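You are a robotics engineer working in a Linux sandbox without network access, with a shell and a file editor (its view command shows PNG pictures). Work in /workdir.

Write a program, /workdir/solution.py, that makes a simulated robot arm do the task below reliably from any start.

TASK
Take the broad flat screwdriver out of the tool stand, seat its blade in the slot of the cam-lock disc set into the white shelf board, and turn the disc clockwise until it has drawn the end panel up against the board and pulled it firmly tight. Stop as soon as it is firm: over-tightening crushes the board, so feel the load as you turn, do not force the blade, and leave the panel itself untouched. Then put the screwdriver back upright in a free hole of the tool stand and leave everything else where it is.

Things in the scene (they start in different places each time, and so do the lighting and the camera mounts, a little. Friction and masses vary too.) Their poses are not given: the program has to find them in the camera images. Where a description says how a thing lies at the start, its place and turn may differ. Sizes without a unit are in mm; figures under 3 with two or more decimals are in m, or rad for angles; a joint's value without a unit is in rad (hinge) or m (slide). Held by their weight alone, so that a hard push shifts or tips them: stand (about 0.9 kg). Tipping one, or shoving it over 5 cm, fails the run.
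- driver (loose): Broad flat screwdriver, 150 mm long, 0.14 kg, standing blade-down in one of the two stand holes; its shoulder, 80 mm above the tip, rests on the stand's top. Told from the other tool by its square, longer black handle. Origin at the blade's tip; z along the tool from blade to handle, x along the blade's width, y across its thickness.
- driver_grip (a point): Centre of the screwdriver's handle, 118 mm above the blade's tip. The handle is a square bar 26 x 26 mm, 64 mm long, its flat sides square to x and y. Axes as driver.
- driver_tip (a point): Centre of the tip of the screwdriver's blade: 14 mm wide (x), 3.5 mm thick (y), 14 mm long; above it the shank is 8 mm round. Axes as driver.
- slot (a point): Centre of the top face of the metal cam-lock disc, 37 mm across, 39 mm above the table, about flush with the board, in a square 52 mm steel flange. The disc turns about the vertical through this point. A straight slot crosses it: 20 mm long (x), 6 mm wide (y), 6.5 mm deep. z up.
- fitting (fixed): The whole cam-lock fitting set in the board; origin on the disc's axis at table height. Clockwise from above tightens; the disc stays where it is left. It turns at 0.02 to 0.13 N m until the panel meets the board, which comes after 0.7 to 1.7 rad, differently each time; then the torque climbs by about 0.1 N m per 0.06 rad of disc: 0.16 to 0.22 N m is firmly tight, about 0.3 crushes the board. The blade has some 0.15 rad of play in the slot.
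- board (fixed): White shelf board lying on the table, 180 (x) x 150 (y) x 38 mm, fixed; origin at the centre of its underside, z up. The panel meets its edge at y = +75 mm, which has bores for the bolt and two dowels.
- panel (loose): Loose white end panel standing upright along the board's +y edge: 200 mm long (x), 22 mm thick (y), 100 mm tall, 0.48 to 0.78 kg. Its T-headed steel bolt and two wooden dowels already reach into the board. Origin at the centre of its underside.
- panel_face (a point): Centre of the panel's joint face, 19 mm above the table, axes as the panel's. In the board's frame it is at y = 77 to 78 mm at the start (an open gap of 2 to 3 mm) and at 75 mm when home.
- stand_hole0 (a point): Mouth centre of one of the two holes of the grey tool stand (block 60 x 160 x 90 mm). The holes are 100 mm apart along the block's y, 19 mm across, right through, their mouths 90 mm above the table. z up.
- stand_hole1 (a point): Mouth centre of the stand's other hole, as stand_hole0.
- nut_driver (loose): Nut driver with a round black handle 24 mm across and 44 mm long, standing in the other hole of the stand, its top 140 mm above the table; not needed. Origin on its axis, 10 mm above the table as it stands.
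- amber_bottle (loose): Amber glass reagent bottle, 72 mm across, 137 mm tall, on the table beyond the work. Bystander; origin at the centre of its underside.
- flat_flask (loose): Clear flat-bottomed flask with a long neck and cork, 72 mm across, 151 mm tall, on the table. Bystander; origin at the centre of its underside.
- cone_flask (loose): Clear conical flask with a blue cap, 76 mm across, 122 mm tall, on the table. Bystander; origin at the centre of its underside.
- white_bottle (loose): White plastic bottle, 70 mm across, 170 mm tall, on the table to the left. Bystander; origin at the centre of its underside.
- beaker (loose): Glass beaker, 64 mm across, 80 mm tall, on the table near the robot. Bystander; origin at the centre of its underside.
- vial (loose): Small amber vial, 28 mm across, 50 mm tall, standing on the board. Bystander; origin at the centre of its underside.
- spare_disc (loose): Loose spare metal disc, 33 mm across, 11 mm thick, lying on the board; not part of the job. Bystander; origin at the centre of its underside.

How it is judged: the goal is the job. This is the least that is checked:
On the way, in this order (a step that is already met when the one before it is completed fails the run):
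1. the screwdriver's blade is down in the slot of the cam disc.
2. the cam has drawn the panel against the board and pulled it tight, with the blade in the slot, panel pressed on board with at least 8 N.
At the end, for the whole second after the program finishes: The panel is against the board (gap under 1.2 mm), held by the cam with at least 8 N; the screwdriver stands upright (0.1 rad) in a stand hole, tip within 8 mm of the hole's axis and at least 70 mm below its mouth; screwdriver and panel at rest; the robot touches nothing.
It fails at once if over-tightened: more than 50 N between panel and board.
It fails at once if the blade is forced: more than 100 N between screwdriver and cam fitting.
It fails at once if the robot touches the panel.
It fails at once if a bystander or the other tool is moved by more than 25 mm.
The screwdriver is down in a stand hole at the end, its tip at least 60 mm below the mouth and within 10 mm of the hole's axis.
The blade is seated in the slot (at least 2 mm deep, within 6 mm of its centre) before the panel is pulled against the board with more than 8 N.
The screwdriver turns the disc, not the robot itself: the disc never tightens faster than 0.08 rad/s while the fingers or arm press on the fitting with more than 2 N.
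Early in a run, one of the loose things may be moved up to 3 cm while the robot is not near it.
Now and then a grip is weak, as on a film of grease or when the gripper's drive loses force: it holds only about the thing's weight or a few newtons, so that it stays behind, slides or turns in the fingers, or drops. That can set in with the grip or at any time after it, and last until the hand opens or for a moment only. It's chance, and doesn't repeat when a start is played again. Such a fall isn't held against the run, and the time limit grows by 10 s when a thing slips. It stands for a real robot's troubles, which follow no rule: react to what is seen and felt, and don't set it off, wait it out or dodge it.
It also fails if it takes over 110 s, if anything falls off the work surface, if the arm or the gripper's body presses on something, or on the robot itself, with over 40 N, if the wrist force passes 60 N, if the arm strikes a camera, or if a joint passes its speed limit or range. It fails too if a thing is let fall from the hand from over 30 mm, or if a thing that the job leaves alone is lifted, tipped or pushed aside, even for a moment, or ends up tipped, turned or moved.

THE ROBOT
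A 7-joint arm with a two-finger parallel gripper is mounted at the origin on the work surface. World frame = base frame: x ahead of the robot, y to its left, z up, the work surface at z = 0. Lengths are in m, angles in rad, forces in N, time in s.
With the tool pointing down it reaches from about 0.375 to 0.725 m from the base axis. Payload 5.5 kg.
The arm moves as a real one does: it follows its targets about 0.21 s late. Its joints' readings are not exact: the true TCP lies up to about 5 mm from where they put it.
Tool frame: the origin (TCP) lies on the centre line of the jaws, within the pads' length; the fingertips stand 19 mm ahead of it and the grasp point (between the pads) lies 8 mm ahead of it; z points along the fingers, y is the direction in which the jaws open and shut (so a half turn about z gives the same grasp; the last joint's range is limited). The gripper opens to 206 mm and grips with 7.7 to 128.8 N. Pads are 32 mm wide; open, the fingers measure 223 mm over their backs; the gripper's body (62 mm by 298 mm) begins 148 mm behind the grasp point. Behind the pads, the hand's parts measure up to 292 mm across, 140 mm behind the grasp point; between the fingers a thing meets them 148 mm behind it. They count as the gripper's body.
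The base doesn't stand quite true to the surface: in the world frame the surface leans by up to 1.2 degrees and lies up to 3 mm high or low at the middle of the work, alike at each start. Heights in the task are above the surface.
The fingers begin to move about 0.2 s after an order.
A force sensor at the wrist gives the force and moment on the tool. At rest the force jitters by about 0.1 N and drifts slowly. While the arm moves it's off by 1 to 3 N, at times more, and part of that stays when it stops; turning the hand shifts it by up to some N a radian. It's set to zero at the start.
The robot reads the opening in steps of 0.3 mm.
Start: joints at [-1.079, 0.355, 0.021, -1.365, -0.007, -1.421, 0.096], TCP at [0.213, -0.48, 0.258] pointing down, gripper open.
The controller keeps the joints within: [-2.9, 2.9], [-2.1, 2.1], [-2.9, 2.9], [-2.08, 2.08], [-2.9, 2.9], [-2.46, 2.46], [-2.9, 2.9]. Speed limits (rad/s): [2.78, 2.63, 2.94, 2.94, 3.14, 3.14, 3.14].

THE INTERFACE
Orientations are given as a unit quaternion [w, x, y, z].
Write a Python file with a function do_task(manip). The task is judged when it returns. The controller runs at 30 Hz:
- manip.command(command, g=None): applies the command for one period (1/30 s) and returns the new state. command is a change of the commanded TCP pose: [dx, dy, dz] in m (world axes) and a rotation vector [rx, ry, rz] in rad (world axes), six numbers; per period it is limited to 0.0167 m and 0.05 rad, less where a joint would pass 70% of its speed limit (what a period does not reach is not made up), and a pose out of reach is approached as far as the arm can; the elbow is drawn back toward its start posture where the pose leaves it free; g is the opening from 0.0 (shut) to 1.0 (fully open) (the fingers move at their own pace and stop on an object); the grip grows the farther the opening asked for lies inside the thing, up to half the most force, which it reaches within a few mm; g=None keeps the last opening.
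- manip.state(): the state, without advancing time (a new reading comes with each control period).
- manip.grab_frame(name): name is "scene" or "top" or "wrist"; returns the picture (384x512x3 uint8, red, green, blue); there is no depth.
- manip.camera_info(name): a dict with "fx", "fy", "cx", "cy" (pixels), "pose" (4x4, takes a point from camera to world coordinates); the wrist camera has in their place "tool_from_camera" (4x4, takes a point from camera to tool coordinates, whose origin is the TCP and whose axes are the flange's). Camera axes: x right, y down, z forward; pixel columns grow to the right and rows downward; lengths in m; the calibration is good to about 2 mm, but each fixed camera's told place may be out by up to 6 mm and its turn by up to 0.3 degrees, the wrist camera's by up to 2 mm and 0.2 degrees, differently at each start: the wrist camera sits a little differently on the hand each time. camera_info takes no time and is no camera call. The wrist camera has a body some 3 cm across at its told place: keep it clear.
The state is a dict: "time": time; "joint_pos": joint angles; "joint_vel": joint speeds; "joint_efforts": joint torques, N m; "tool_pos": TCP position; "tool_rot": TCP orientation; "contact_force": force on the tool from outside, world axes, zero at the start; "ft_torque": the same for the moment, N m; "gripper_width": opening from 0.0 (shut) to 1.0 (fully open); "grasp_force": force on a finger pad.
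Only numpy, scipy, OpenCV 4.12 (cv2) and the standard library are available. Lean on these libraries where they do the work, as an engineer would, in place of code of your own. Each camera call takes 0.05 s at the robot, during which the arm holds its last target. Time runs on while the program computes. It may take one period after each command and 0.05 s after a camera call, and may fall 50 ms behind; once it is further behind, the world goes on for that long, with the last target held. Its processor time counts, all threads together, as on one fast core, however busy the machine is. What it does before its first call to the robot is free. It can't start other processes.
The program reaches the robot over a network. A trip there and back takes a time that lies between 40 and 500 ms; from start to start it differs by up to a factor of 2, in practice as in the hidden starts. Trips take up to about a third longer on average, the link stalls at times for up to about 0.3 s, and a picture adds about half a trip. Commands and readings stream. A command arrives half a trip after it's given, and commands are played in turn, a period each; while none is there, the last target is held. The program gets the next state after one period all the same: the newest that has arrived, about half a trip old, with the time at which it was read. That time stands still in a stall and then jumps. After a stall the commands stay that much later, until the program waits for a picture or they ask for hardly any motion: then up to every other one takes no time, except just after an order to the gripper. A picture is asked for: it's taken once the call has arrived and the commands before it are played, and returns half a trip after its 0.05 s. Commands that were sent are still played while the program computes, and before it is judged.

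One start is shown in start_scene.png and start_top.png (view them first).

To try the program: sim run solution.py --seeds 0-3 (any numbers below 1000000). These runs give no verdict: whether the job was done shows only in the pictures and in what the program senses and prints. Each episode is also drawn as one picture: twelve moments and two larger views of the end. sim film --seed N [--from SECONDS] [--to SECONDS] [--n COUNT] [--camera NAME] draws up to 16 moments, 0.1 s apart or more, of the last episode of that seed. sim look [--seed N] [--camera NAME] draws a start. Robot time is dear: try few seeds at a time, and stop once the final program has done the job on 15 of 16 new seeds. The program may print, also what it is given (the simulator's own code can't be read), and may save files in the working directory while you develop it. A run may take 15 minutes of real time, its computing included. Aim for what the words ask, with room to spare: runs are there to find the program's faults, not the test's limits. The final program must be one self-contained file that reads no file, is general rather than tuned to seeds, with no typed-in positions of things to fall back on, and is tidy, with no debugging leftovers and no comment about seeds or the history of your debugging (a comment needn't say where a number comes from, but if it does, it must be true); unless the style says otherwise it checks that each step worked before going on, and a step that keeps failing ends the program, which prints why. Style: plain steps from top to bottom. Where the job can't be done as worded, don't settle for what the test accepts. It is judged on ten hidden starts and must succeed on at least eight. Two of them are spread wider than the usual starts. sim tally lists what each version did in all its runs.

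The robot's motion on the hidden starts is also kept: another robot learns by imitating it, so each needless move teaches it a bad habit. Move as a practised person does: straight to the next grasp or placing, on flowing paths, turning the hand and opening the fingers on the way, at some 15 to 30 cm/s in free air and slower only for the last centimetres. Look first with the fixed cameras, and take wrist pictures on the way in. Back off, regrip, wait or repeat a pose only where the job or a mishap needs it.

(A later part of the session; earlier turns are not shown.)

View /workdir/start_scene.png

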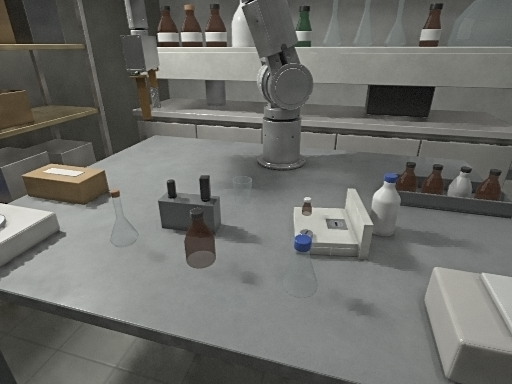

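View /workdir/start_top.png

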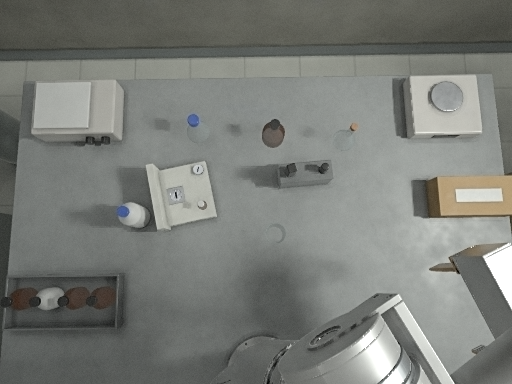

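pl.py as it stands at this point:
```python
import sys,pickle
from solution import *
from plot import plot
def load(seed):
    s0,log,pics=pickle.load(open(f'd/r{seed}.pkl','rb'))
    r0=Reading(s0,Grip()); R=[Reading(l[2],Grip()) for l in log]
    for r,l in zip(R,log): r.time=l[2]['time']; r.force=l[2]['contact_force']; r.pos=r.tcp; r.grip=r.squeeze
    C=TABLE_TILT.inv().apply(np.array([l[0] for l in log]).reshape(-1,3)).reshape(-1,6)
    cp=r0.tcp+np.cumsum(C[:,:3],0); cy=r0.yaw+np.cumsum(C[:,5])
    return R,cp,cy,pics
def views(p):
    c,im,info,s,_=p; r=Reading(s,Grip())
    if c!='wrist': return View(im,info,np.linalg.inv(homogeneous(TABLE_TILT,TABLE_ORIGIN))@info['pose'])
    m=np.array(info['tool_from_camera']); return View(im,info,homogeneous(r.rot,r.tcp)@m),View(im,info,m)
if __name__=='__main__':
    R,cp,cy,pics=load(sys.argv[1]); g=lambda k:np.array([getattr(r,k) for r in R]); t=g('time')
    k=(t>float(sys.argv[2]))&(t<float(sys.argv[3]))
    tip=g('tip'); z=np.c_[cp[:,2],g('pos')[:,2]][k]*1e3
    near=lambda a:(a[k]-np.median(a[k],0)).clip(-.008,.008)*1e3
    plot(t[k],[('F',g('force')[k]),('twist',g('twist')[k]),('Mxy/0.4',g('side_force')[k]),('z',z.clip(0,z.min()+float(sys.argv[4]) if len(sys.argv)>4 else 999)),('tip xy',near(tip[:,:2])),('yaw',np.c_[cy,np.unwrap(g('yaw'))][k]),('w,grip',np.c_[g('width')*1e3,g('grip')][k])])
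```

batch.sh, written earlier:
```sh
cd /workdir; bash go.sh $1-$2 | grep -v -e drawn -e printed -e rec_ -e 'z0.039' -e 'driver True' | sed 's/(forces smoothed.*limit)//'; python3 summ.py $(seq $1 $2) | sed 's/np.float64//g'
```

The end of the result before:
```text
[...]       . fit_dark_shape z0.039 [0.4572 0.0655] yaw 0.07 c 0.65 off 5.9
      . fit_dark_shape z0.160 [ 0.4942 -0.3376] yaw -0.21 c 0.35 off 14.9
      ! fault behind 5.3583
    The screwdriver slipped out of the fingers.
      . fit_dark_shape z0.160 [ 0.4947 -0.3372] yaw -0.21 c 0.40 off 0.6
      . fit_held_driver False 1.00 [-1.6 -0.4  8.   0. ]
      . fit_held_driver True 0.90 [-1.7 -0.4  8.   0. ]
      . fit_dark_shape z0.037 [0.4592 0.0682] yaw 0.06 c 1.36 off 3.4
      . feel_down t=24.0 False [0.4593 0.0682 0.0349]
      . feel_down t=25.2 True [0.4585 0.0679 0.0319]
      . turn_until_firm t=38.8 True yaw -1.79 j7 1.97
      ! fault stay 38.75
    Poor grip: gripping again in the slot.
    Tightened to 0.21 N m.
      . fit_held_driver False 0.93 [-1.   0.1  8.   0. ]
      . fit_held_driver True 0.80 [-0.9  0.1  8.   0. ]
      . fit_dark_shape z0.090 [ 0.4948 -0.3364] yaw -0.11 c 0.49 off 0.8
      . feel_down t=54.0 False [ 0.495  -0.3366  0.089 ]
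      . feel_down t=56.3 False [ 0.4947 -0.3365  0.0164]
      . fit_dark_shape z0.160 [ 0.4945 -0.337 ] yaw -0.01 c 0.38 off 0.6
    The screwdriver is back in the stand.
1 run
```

```bash
cd /workdir && cat solution.py; awk 'length>120' solution.py; cat batch.sh; python3 pl.py 22 22 48 15
```

View /workdir/m.png

```text
"""Tighten a cam-lock fitting with a screwdriver taken from a tool stand.

Places are in the table frame (z is the height above the work surface). Units: m, rad, N, s.
"""
from dataclasses import dataclass

import cv2
import numpy as np
from scipy import ndimage, optimize
from scipy.spatial.transform import Rotation

# The work cell
RATE = 30.0
TABLE_TILT = Rotation.from_rotvec([0.0022, -0.0175, 0.0])  # the table frame in the robot's base frame
TABLE_ORIGIN = np.array([0.0, 0.0, -0.0105])
FULL_OPENING = 0.206
FINGERTIP = (0.015, 0.019)  # tool x and z of the fingertips' edge that faces the wrist camera
SENSOR = np.array([0.0, 0.0, -0.275])  # point the wrist moment refers to, tool frame

# The things
STAND_TOP, HOLE_RADIUS, HOLE_PITCH = 0.090, 0.0095, 0.100
TIP_IN_STAND, DRIVER_LENGTH, HANDLE_CENTRE, HANDLE_WIDTH = 0.010, 0.150, 0.118, 0.026
DISC_TOP, SLOT_FLOOR, SLOT_SIZE = 0.039, 0.0325, (0.020, 0.006)
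BOARD_SIZE, SLOT_ON_BOARD, PANEL_TOP = (0.180, 0.150), 0.035, 0.100
DRIVER_WEIGHT, PLAY = 1.4, 0.15

# The way of working
GRASP_DEPTH = 0.008  # handle centre ahead of the TCP
OPEN, AJAR, SHUT, FIRM_SQUEEZE = 0.068, 0.032, 0.0, 50.0
CARRY_HEIGHT = 0.175  # of the tip: above all the glassware
CLEAR_OF_HANDLE = 0.088  # tip height at which the empty hand passes over the standing tools
LOOK_BACK, LOOK_UP = 0.045, 0.045  # stand-off from a target that keeps it in the wrist camera's view
FAST = 0.28
FIRM_TORQUE, TORQUE_CEILING, LOOSE_TORQUE = 0.175, 0.2, 0.155
TORQUE_SLOPE = 1.3  # N m per rad of the hand: the cam's stiffness in series with the grip's, rounded up
FREE_TURN, LONGEST_TURN = 0.8, 2.2  # hand turn before which the panel cannot be home, and by which it must be
ATTEMPTS = 4


class StepFailed(Exception):
    """A step cannot be completed."""


class DriverLost(Exception):
    """The fingers have closed on nothing."""


class GripWeak(Exception):
    """The squeeze has faded while the screwdriver can still be set down again in its hole."""


@dataclass
class Fitting:
    """What is known of the cam-lock."""
    slot: np.ndarray
    yaw: float
    towards_panel: np.ndarray
    first_yaw: float = None  # of the slot before any turning
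    tight: bool = False


# ---------------------------------------------------------------- geometry

def wrap(angle, period, centre=0.0):
    return centre + (angle - centre + period / 2) % period - period / 2


def heading(yaw):
    return np.array([np.cos(yaw), np.sin(yaw)])


def hand_rotation(yaw, pitch):
    """Hand pointing down, pitched about the jaws' closing direction."""
    return Rotation.from_euler("yxz", [pitch, np.pi, yaw])


def homogeneous(rot, pos):
    matrix = np.eye(4)
    matrix[:3, :3], matrix[:3, 3] = rot.as_matrix(), pos
    return matrix


def place(points, x, y, yaw, z):
    """Flat points turned by yaw and put at (x, y, z)."""
    c, s = np.cos(yaw), np.sin(yaw)
    u, v = points[..., 0], points[..., 1]
    return np.stack(np.broadcast_arrays(x + c * u - s * v, y + s * u + c * v, z), -1)


def rectangle(length, width, margin):
    """Points along the +x, +y, -x and -y sides of a rectangle, margin outside it."""
    t, one = np.linspace(-0.375, 0.375, 8), np.ones(8)
    end, side = np.c_[one * (length / 2 + margin), t * width], np.c_[t * length, one * (width / 2 + margin)]
    return np.array([end, side, -end, -side])


def circle(radius, margin):
    return (radius + margin) * heading(np.arange(32) * np.pi / 16).T.reshape(4, 8, 2)


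# ---------------------------------------------------------------- the robot

class Grip:
    """How the screwdriver sits in the hand: centre of the handle (tool frame) and tilt between the pads."""

    def __init__(self, x=0.0, depth=GRASP_DEPTH, tilt=0.0, seen=False, unsure=False):
        self.x, self.depth, self.tilt = x, depth, tilt
        self.seen, self.unsure = seen, unsure  # measured in a picture; depth known to a few mm only
        self.tip = np.array([x + HANDLE_CENTRE * np.sin(tilt), 0.0, depth + HANDLE_CENTRE * np.cos(tilt)])


class Reading:
    """One robot state in the table frame."""

    def __init__(self, state, grip):
        to_table = TABLE_TILT.inv()
        self.tcp = to_table.apply(state["tool_pos"] - TABLE_ORIGIN)
        self.rot = to_table * Rotation.from_quat(np.roll(state["tool_rot"], -1))
        axes = self.rot.as_matrix()
        self.tip = self.tcp + axes @ grip.tip
        self.yaw = np.arctan2(axes[0, 1], -axes[1, 1])
        self.lift = to_table.apply(state["contact_force"])[2]
        moment, lever = to_table.apply(state["ft_torque"]), axes @ (grip.tip - SENSOR)
        self.twist = moment @ lever / lever[2]  # about the tip, free of the forces that act there
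        self.side_force = np.array([moment[1], -moment[0]]) / lever[2]
        self.width, self.squeeze = state["gripper_width"] * FULL_OPENING, state["grasp_force"]
        self.last_joint = state["joint_pos"][-1]


class Arm:
    """Steers the tip of the screwdriver; with an empty hand, the place where the tip would be."""

    def __init__(self, manip):
        self.manip, self.grip, self.holding = manip, Grip(), False
        self.faltered = False  # whether the squeeze has dipped since the grip was last looked at
        self.can_set_down = False  # whether the lift out of the stand can still be taken back
        self.crosswise = False  # whether the blade's width lies along the jaws' closing direction
        self.now = Reading(manip.state(), self.grip)
        self.history, self.camera_shift = [self.now], np.zeros(3)
        # The commanded pose
        self.tcp, self.rot, self.tip, self.yaw, self.pitch = self.now.tcp, self.now.rot, self.now.tip, self.now.yaw, 0.0

    def set_grip(self, grip):
        self.grip, self.tip = grip, self.tcp + self.rot.apply(grip.tip)

    def step(self, tip, yaw, pitch=None, opening=None):
        """One control period."""
        self.tip, self.yaw, self.pitch = np.array(tip), yaw, self.pitch if pitch is None else pitch
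        rot = hand_rotation(yaw, self.pitch)
        tcp = self.tip - rot.apply(self.grip.tip)
        change = TABLE_TILT.apply([tcp - self.tcp, (rot * self.rot.inv()).as_rotvec()]).ravel()
        self.tcp, self.rot = tcp, rot
        self.now = Reading(self.manip.command(change, None if opening is None else opening / FULL_OPENING), self.grip)
        self.history.append(self.now)
        self.faltered |= self.holding and self.now.squeeze < FIRM_SQUEEZE
        if self.holding and self.now.width < HANDLE_WIDTH / 2:
            self.holding = self.can_set_down = False
            raise DriverLost
        self.can_set_down &= self.tip[2] < STAND_TOP
        if self.can_set_down and self.faltered:
            self.holding = self.can_set_down = False
            raise GripWeak

    def hold(self, seconds, opening=None):
        for _ in range(round(seconds * RATE)):
            self.step(self.tip, self.yaw, opening=opening)

    def travel(self, legs, opening=None, blend=0.5):
        """Flow through legs of (xy, z, yaw, speed), rounding the corners and setting the screwdriver upright."""
        poses, times = [np.r_[self.tip, self.yaw, self.pitch]], [0.0]
        for xy, z, yaw, speed in legs:
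            change = np.r_[xy, z, yaw, -self.grip.tilt] - poses[-1]
            times.append(times[-1] + max(np.linalg.norm(change[:3]) / speed, np.linalg.norm(change[3:]) / 1.1, 1e-3))
            poses.append(poses[-1] + change)
        window = np.hanning(round(blend * RATE) + 2)[1:-1]
        ticks = np.arange(2 - len(window), times[-1] * RATE + len(window)) / RATE
        path = [np.convolve(np.interp(ticks, times, column), window / window.sum(), "valid")
                for column in np.transpose(poses)]
        for pose in np.transpose(path):
            self.step(pose[:3], pose[3], pose[4], opening)

    def recent(self, name, count):
        return np.mean([getattr(reading, name) for reading in self.history[-count:]], axis=0)

    def fixed_view(self, camera):
        image, info = self.manip.grab_frame(camera), self.manip.camera_info(camera)
        return View(image, info, np.linalg.inv(homogeneous(TABLE_TILT, TABLE_ORIGIN)) @ info["pose"])

    def wrist_view(self):
        """A wrist picture in the tool frame, taken at rest: only then does it agree with the reading."""
        self.hold(0.2)
        image, info = self.manip.grab_frame("wrist"), self.manip.camera_info("wrist")
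        settled = self.manip.state()["time"] + 0.3
        while self.manip.state()["time"] < settled:
            image = self.manip.grab_frame("wrist")
        self.now = Reading(self.manip.state(), self.grip)
        self.tcp, self.rot, self.tip = self.now.tcp, self.now.rot, self.now.tip  # a move may have fallen short
        return View(image, info, np.array(info["tool_from_camera"]))

    def in_hand_frame(self, view):
        return view.moved(Rotation.identity(), self.camera_shift)

    def in_table_frame(self, view):
        return self.in_hand_frame(view).moved(self.now.rot, self.now.tcp)

    def twist_zero(self):
        """The sensor's twist reading without load, as a function of yaw: a sinusoid through the starting zero."""
        def basis(yaw):
            return heading(yaw).T - heading(self.history[0].yaw)

        free = [r for r in self.history if r.tip[2] > DISC_TOP + 0.005 and np.abs(r.side_force).max() < 1.0]
        terms, twists = basis(np.array([r.yaw for r in free])), np.array([r.twist for r in free])
        weights = np.linalg.solve(terms.T @ terms + 0.2 * np.eye(2), terms.T @ twists)
        return lambda yaw: basis(yaw) @ weights


# ---------------------------------------------------------------- seeing

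class View:
    """A picture with its camera's pose."""

    def __init__(self, image, info, pose):
        self.image, self.info, self.pose = image, info, pose
        self.light = np.log(cv2.cvtColor(image, cv2.COLOR_RGB2GRAY) + np.float32(8))

    def moved(self, rot, pos):
        return View(self.image, self.info, homogeneous(rot, pos) @ self.pose)

    def project(self, points):
        local = (points - self.pose[:3, 3]) @ self.pose[:3, :3]
        return local[..., :2] / local[..., 2:] * [self.info["fx"], self.info["fy"]] + [self.info["cx"], self.info["cy"]]

    def sample(self, points, layer=None):
        """Log brightness (or another layer of the picture) where the points appear."""
        pixels = np.moveaxis(self.project(points), -1, 0)[::-1]
        return ndimage.map_coordinates(self.light if layer is None else layer, pixels, order=1, mode="nearest")

    def plan(self, xs, ys, z, layer=None):
        """The same for a level grid at height z."""
        pixels = self.project(np.stack(np.broadcast_arrays(xs[:, None], ys, z), -1)).astype(np.float32)
        return cv2.remap(self.light if layer is None else layer, pixels, None, cv2.INTER_LINEAR,
                         borderMode=cv2.BORDER_REPLICATE)


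def peaks(score, size, count):
    cells = np.argwhere(score == cv2.dilate(score, np.ones((size, size), np.uint8)))
    return cells[np.argsort(-score[tuple(cells.T)])[:count]]


def saturate(contrast):
    """Edge score that keeps a few strong edges from outvoting many weak ones."""
    return np.log1p(np.maximum(contrast, -0.05) / 0.15)


def refine(score, start, scale):
    """Parameters and value of the maximum of score near start; scale gives each parameter's first step."""
    simplex = np.vstack([np.zeros(len(start)), np.eye(len(start))])
    result = optimize.minimize(lambda u: -score(start + u * scale), simplex[0], method="Nelder-Mead",
                               options={"initial_simplex": simplex, "xatol": 0.05, "fatol": 1e-3})
    return start + result.x * scale, -result.fun


def fit_dark_shape(view, outline, z, near, reach, yaws):
    """Place and yaw of a dark, level shape given as outline(margin), and the contrast most of its rim reaches."""
    cell, half = 0.001, 22
    rims = np.array([outline(cell), outline(-cell)])
    offsets = np.arange(-round(reach / cell) - half, round(reach / cell) + half + 1) * cell
    plan = view.plan(near[0] + offsets, near[1] + offsets, z)
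    best = (-np.inf,)
    for yaw in yaws:
        kernel = np.zeros((2 * half + 1,) * 2, np.float32)
        for rim, sign in zip(np.rint(place(rims, 0, 0, yaw, 0) / cell).astype(int) + half, (1, -1)):
            np.add.at(kernel, (rim[..., 0], rim[..., 1]), sign)
        _, peak, _, (j, i) = cv2.minMaxLoc(cv2.matchTemplate(plan, kernel, cv2.TM_CCORR))
        best = max(best, (peak, near[0] + offsets[i + half], near[1] + offsets[j + half], yaw))

    def contrast(pose):
        outer, inner = view.sample(place(rims, *pose, z))
        return outer - inner

    pose, _ = refine(lambda p: saturate(contrast(p)).mean(), np.array(best[1:]), np.array([0.0006, 0.0006, 0.06]))
    return pose[:2], pose[2], np.percentile(contrast(pose), 25)


def find_driver(top, scene):
    """Rough place of the screwdriver: the bulkier of two black uprights that stand a hole pitch apart."""
    xs, ys = np.arange(0.2, 0.8, 0.004), np.arange(-0.65, 0.5, 0.004)
    darkness, uprights = [], []
    for view in (top, scene):
        value = np.log(view.image.max(axis=2) + np.float32(8))
        narrow = cv2.morphologyEx(value, cv2.MORPH_BLACKHAT, np.ones((1, 19), np.uint8))
        darkness.append(np.minimum(narrow, np.median(view.plan(xs, ys, 0.0, value)) - value).clip(0, 0.8))
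        blurred = cv2.GaussianBlur(darkness[-1], (0, 0), 2)
        uprights.append(np.mean([view.plan(xs, ys, z, blurred) for z in (0.105, 0.12, 0.135)], axis=0))
    score = np.sqrt(uprights[0]) * (uprights[1] + 0.1)
    spots = [(score[i, j], np.array([xs[i], ys[j]])) for i, j in peaks(score, 9, 30)]

    # The stand between the handles is grey, which rules out the caps of the bottles.
    colour = np.log(cv2.blur(top.image, (3, 3)) + np.float32(8))
    tint = np.abs(colour[..., 0] - colour[..., 2])
    pairs = []
    for k, (score_a, a) in enumerate(spots):
        for score_b, b in spots[k + 1:]:
            misfit = (np.linalg.norm(a - b) - HOLE_PITCH) / 0.03
            if abs(misfit) < 1:
                coloured = top.sample(np.linspace([*a, 0.11], [*b, 0.11], 15), tint).max() - 0.15
                pairs.append((np.sqrt(score_a * score_b) * (1 - misfit ** 2 / 2) - max(coloured, 0), a, b))
    quality, a, b = max(pairs, key=lambda pair: pair[0], default=(0, None, None))
    if quality < 0.1:
        raise StepFailed("the two tools cannot be seen in the fixed cameras")

    def bulk(spot):
        across, heights = np.linspace(-0.025, 0.025, 15), np.linspace(0.105, 0.175, 20)[:, None]
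        patch = scene.sample(np.stack(np.broadcast_arrays(spot[0], spot[1] + across, heights), -1), darkness[1])
        return np.mean(patch > 0.6 * patch.max())

    return max((a, b), key=bulk)


def find_fitting(top):
    """The slot is the dark spot round which the white board's three free edges lie."""
    xs, ys = np.arange(0.25, 0.85, 0.003), np.arange(-0.45, 0.6, 0.003)
    spots = cv2.morphologyEx(top.plan(xs, ys, DISC_TOP), cv2.MORPH_BLACKHAT, np.ones((5, 5), np.uint8))
< truncated lines 324-389 >
...     contrast = (light[..., 0, :, :] - light[..., 1, :, :]).mean(-1)
        # The handle is reliably dark; the steel may be dark or bright, and counts for less.
        return np.where(steel, 0.6 * saturate(np.abs(contrast)), saturate(contrast)).mean(-1)

    def search(axes, scale):
        grid = np.stack(np.meshgrid(*axes), -1).reshape(-1, 4)
        return refine(score, grid[score(grid).argmax()], np.array(scale))

    xs, ys = expected.x + np.arange(-0.008, 0.0081, 0.001), np.arange(-0.004, 0.0041, 0.0005)
    if expected.seen and not doubt:
        kept, kept_score = search([expected.x, ys, expected.depth, expected.tilt], [0, 5e-4, 0, 0])
    else:
        kept, kept_score = search([xs, ys, expected.depth, expected.tilt], [5e-4, 5e-4, 0, 0])
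    depths, tilts = np.arange(-0.008, 0.053, 0.004), expected.tilt + np.arange(-0.15, 0.151, 0.015)
    slipped, slipped_score = search([xs, 0.0 if expected.seen else kept[1], depths, tilts], [5e-4, 5e-4, 0.002, 0.006])
    return max((kept_score, kept), (slipped_score - (0.04 if doubt else 0.13), slipped), key=lambda fit: fit[0])


def look_past_driver(arm, doubt):
    """Measure how the screwdriver sits in the hand, and return the wrist picture in the table frame."""
    view = arm.wrist_view()
    doubt, arm.faltered = doubt or arm.faltered, False
    if not arm.grip.seen:
        arm.camera_shift[0] = FINGERTIP[0] - find_fingertips(view, arm.now.width)
    ways = (False, True) if doubt or not arm.grip.seen else (arm.crosswise,)
    fits = {way: fit_held_driver(arm.in_hand_frame(view), arm.grip, way, doubt) for way in ways}
    arm.crosswise = max(fits, key=lambda way: fits[way][0] + 0.03 * (way == arm.crosswise))
    score, (x, y, depth, tilt) = fits[arm.crosswise]
    if score < 0.3:
        raise StepFailed("the screwdriver cannot be made out between the fingers")
    arm.set_grip(Grip(x, depth, tilt, seen=True, unsure=doubt or depth != arm.grip.depth))
    arm.camera_shift[1] -= y  # the jaws centre the handle, so this offset is the camera's own
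    return arm.in_table_frame(view)


# ---------------------------------------------------------------- moves

def carry_to(arm, xy, z, yaw):
    """Take the screwdriver up, across and down; over a short way, only up and across."""
    here, height = arm.tip[:2], arm.tip[2]
    if np.linalg.norm(xy - here) < 0.05 and z > height - 0.005:
        arm.travel([(here, z, arm.yaw, 0.12), (xy, z, yaw, 0.12)])
    else:
        arm.travel([(here, min(height + 0.07, CARRY_HEIGHT), arm.yaw, 0.15), (here, CARRY_HEIGHT, arm.yaw, FAST),
                    (xy, CARRY_HEIGHT, yaw, FAST), (xy, z + 0.01, yaw, 0.2), (xy, z, yaw, 0.06)])


def hover_over(arm, xy, surface, yaw):
    """Bring the tip to just above a point of a surface; returns the force sensor's readings at rest there."""
    across = [(xy, arm.tip[2], yaw, 0.1)] if arm.tip[2] > surface + LOOK_UP + 0.02 else []  # from above the panel
    height = surface + (0.011 if arm.grip.unsure else 0.005)
    arm.travel(across + [(xy, height + 0.007, yaw, 0.1), (xy, height, yaw, 0.015)])
    arm.hold(0.25)
    return arm.recent("lift", 8), arm.recent("side_force", 8)


def feel_down(arm, target, lowest, lead, rest_lift):
    """Lower the tip over target until it touches (True) or is at height lowest (False).

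    The command never runs more than lead ahead of the latest reading, which bounds the force whatever the delay.
    """
    for _ in range(round(12 * RATE)):
        if arm.recent("lift", 2) - rest_lift > 5.0:
            return True
        if arm.now.tip[2] <= lowest:
            return False
        z = np.clip(arm.now.tip[2] - lead, arm.tip[2] - 2 * lead / RATE, arm.tip[2])
        arm.step([*(arm.tip[:2] + 0.7 / RATE * (target - arm.now.tip[:2])), z], arm.yaw)
    raise StepFailed("the arm does not follow downward")


def close_on_handle(arm):
    """Close the fingers until they grip firmly; a weak grip is opened a little and made again."""
    for _ in range(ATTEMPTS):
        arm.hold(0.4, SHUT)
        for _ in range(round(1.5 * RATE)):
            if arm.now.squeeze > FIRM_SQUEEZE and abs(arm.now.width - HANDLE_WIDTH) < 0.002:
                arm.holding, arm.faltered = True, False
                return
            arm.hold(1 / RATE)
        arm.hold(0.5, AJAR)
    raise StepFailed("the fingers get no firm grip on the handle")


def regrip_in_slot(arm):
    """Renew the grip while the screwdriver stands in the slot, fenced in by the barely opened fingers."""
    print("Poor grip: gripping again in the slot.")
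    arm.holding = False
    arm.hold(0.35, AJAR)
    arm.set_grip(Grip(arm.grip.x, GRASP_DEPTH, arm.grip.tilt))
    arm.travel([(arm.tip[:2], SLOT_FLOOR, arm.yaw, 0.04)], blend=0.3)
    close_on_handle(arm)


def turn_until_firm(arm, zero, free_turn, rest_lift, rest_side):
    """Turn clockwise, yielding to side and axial forces. True once the torque says firm, False if it never does."""
    start, centre, floor = arm.yaw, arm.recent("tip", 15)[:2], arm.now.tip[2]
    patience = 0.35 if floor > SLOT_FLOOR + 0.003 else 0.9  # turn without load; a high tip may be atop the disc
    speed, loaded_at = 0.0, PLAY
    arm.travel([(arm.tip[:2], floor + 0.001, start, 0.03)], blend=0.1)
    for _ in range(round(45 * RATE)):
        # Torque about the disc's axis: the blade can slide along the slot, which gives side forces a lever.
        along, across = (heading(arm.now.yaw + (arm.crosswise + quarter) * np.pi / 2) for quarter in (0, 1))
        side, off_centre = arm.recent("side_force", 4) - rest_side, (arm.now.tip[:2] - centre) @ along
        torque = arm.recent("twist", 4) - zero(arm.now.yaw) + np.clip(off_centre, -0.003, 0.003) * (side @ across)
        pried = max(arm.now.width / HANDLE_WIDTH - 1.01, 0.0)  # how far the handle lags in yielding fingers
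        turned, sent = wrap(start - arm.now.yaw, 2 * np.pi, 1.0) - pried, start - arm.yaw
        if torque > FIRM_TORQUE:
            return True
        if arm.recent("twist", 10) - zero(arm.now.yaw) > 0.014:
            loaded_at = max(loaded_at, turned)
        if turned - loaded_at > patience or turned > LONGEST_TURN or arm.now.last_joint > 2.75:
            return False
        if all(reading.squeeze < FIRM_SQUEEZE for reading in arm.history[-12:]):
            arm.travel([(arm.tip[:2], floor + 0.002, start - turned + PLAY, 0.01)])
            regrip_in_slot(arm)
            floor, speed, loaded_at = SLOT_FLOOR, 0.0, turned
            continue

        # Past the free turn, the command leads the reading by no more than would raise the torque to the ceiling.
        room = turned + (TORQUE_CEILING - max(torque, 0.05)) / TORQUE_SLOPE - sent
        brisk = np.interp(free_turn - sent, [0.0, 0.01, 0.5], [0.0, 0.12, 0.25])
        speed = min(speed + (0.4 if sent < 0.3 else 0.1) / RATE, max(room / 0.1, brisk), 0.25)
        push = arm.recent("lift", 3) - rest_lift
        tip = arm.tip + np.r_[1.2e-4 * side - 0.25 * off_centre * along, 1.5e-4 * (push - 5)] / RATE
        tip[2] = np.clip(tip[2], floor + 0.0006, floor + 0.0028)
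        arm.step(tip, arm.yaw - speed / RATE)
    return False


def draw_blade_out(arm, rest_lift):
    """Unwind into the middle of the play and lift the blade clear, making sure the screwdriver comes along."""
    yaw = arm.yaw + PLAY + 0.05
    for tries_left in reversed(range(ATTEMPTS)):
        here, height = arm.tip[:2], arm.tip[2]
        arm.travel([(here, height + 0.002, yaw, 0.005), (here, height + 0.013, yaw, 0.016)])
        arm.hold(0.7)
        came_along = arm.recent("lift", 8) - rest_lift < DRIVER_WEIGHT / 2
        if came_along and (arm.now.squeeze > FIRM_SQUEEZE or not tries_left):
            return
        arm.travel([(here, height + 0.002, yaw, 0.015)])
        regrip_in_slot(arm)
    raise StepFailed("the screwdriver stays behind in the slot")


# ---------------------------------------------------------------- the steps

def look_for_driver(arm, near):
    """Move the open hand to where it sees the square handle from straight above; returns the handle's place and yaw."""
    arm.set_grip(Grip())
    for _ in range(ATTEMPTS):
        arm.travel([(arm.tip[:2], max(arm.tip[2], CLEAR_OF_HANDLE), arm.yaw, FAST),
                    (near - LOOK_BACK * heading(0.0), CLEAR_OF_HANDLE, 0.0, FAST)], OPEN, blend=0.7)
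        view = arm.in_table_frame(arm.wrist_view())
        found = find_handle(view, near, 0.045)
        if found:
            return found
        found = find_handle(view, near, 0.13)
        if not found:
            break
        near = found[0]
    raise StepFailed("the screwdriver is not standing in the tool stand")


def reach_for_handle(arm, handle, yaw):
    arm.travel([(handle, TIP_IN_STAND + 0.05, yaw, 0.15), (handle, TIP_IN_STAND + 0.006, yaw, 0.12),
                (handle, TIP_IN_STAND, yaw, 0.04)])
    arm.hold(0.2)


def set_down_again(arm, handle, yaw):
    arm.travel([(handle, TIP_IN_STAND + 0.003, yaw, 0.06)])
    arm.hold(0.3, AJAR)
    arm.travel([(handle, TIP_IN_STAND, yaw, 0.04)], blend=0.3)


def look_at_slot(arm, fitting, doubt):
    """Carry the screwdriver to just short of the slot and measure both; returns the hand's yaw for seating."""
    for _ in range(ATTEMPTS):
        # Of the two ways to hold the blade along the slot, take the one that leaves the wrist room to turn.
        bearing = np.arctan2(fitting.slot[1], fitting.slot[0])
        yaw = wrap(fitting.yaw + arm.crosswise * np.pi / 2, np.pi, bearing + 0.5)
        stand_off = -LOOK_BACK * heading(yaw)
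        over_panel = stand_off @ fitting.towards_panel > 0.02
        carry_to(arm, fitting.slot + stand_off, PANEL_TOP + 0.025 if over_panel else DISC_TOP + LOOK_UP, yaw)
        view = look_past_driver(arm, doubt)
        slot, slot_yaw, contrast = fit_dark_shape(view, lambda margin: rectangle(*SLOT_SIZE, margin), DISC_TOP - 0.002,
                                                  fitting.slot, 0.02, np.arange(-np.pi / 2, np.pi / 2, 0.15))
        if contrast > 0.2:
            fitting.slot, fitting.yaw = slot, slot_yaw
            fitting.first_yaw = slot_yaw if fitting.first_yaw is None else fitting.first_yaw
            yaw = wrap(slot_yaw + arm.crosswise * np.pi / 2, np.pi, arm.yaw)
            if abs(yaw - arm.yaw) < 0.6:  # after a wider turn of the hand, the picture would no longer hold
                return yaw
    raise StepFailed("the slot cannot be made out in the wrist camera")


def tighten(arm, fitting):
    """Seat the blade, turn the disc until it is firm and draw the blade out."""
    for attempt in range(ATTEMPTS):
        yaw = look_at_slot(arm, fitting, doubt=attempt > 0)

        rest_lift, rest_side = hover_over(arm, fitting.slot, DISC_TOP, yaw)
        touched = (feel_down(arm, fitting.slot, SLOT_FLOOR + 0.0025, 0.0026, rest_lift)
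                   or feel_down(arm, fitting.slot, SLOT_FLOOR - 0.005, 0.0015, rest_lift))
        if not touched or arm.grip.depth > GRASP_DEPTH + 0.015:
            regrip_in_slot(arm)
        grip, seated_at = arm.grip, arm.now.tip[2]

        zero, turn_start = arm.twist_zero(), len(arm.history)
        turned_before = max(wrap(fitting.first_yaw - fitting.yaw, np.pi, 1.4), 0.0)
        firm = turn_until_firm(arm, zero, FREE_TURN - turned_before, rest_lift, rest_side)
        if yaw - arm.yaw > 0.7:
            fitting.yaw -= yaw - arm.yaw - PLAY
        draw_blade_out(arm, rest_lift)

        # With the blade in the air again, the highest torque can be checked against the sensor's true zero.
        torques = ndimage.uniform_filter1d([r.twist - zero(r.yaw) for r in arm.history[turn_start:]], 7)
        peak = torques.max() - torques[-4]
        if firm and peak > LOOSE_TORQUE:
            print(f"Tightened to {peak:.2f} N m.")
            fitting.tight = True
            if arm.grip is grip:  # the slot's floor has told how far the tip stands out
                arm.set_grip(Grip(grip.x, grip.depth + seated_at - SLOT_FLOOR, grip.tilt, grip.seen))
            return
        print("Not firm yet: seating the blade again.")
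    raise StepFailed("the cam could not be turned tight")


def put_back(arm, hole):
    """Stand the screwdriver in the hole and draw the hand away."""
    yaw = arm.yaw
    for attempt in range(ATTEMPTS):
        carry_to(arm, hole - LOOK_BACK * heading(yaw), STAND_TOP + LOOK_UP, yaw)
        view = look_past_driver(arm, doubt=attempt > 0)
        found, _, contrast = fit_dark_shape(view, lambda margin: circle(HOLE_RADIUS, margin), STAND_TOP, hole,
                                            0.036, [0.0])
        if contrast < 0.07:
            print("The hole cannot be made out.")
            continue
        hole = found
        rest_lift, _ = hover_over(arm, hole, STAND_TOP, yaw)
        if feel_down(arm, hole, STAND_TOP - 0.001, 0.0032, rest_lift):
            print("The blade met the top of the stand.")
            continue
        here, height = arm.tip[:2], TIP_IN_STAND + (0.009 if arm.grip.unsure else 0.004)
        arm.travel([(here, height + 0.016, yaw, 0.07), (here, height, yaw, 0.03)], blend=0.7)
        feel_down(arm, hole, TIP_IN_STAND + 0.007, 0.003, rest_lift)
        arm.holding = False
        arm.hold(0.4, OPEN)
        arm.set_grip(Grip())
        arm.travel([(arm.tip[:2], CLEAR_OF_HANDLE, yaw, 0.2)])
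        if not find_handle(arm.in_table_frame(arm.wrist_view()), hole, 0.012):
            raise StepFailed("after letting go, the screwdriver is not seen standing in its hole")
        print("The screwdriver is back in the stand.")
        return
    raise StepFailed("the blade does not go into the stand's hole")


def do_task(manip):
    arm = Arm(manip)
    try:
        top, scene = arm.fixed_view("top"), arm.fixed_view("scene")
        hole, fitting = find_driver(top, scene), find_fitting(top)
        hole, yaw = look_for_driver(arm, hole)
        reach_for_handle(arm, hole, yaw)
        for tries_left in reversed(range(ATTEMPTS + 1)):
            try:
                close_on_handle(arm)
                arm.can_set_down = tries_left > 1
                tighten(arm, fitting)
                put_back(arm, hole)
                return
            except GripWeak:
                print("Weak grip: setting the screwdriver down to grip it again.")
                set_down_again(arm, hole, yaw)
            except DriverLost:
                print("The screwdriver slipped out of the fingers.")
                hole, yaw = look_for_driver(arm, hole)
                if fitting.tight:
                    print("It has dropped into its hole.")
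                    return
                reach_for_handle(arm, hole, yaw)
        raise StepFailed("the screwdriver keeps slipping out of the fingers")
    except StepFailed as why:
        print("Stopped:", why)
cd /workdir; bash go.sh $1-$2 | grep -v -e drawn -e printed -e rec_ -e 'z0.039' -e 'driver True' | sed 's/(forces smoothed.*limit)//'; python3 summ.py $(seq $1 $2) | sed 's/np.float64//g'
```

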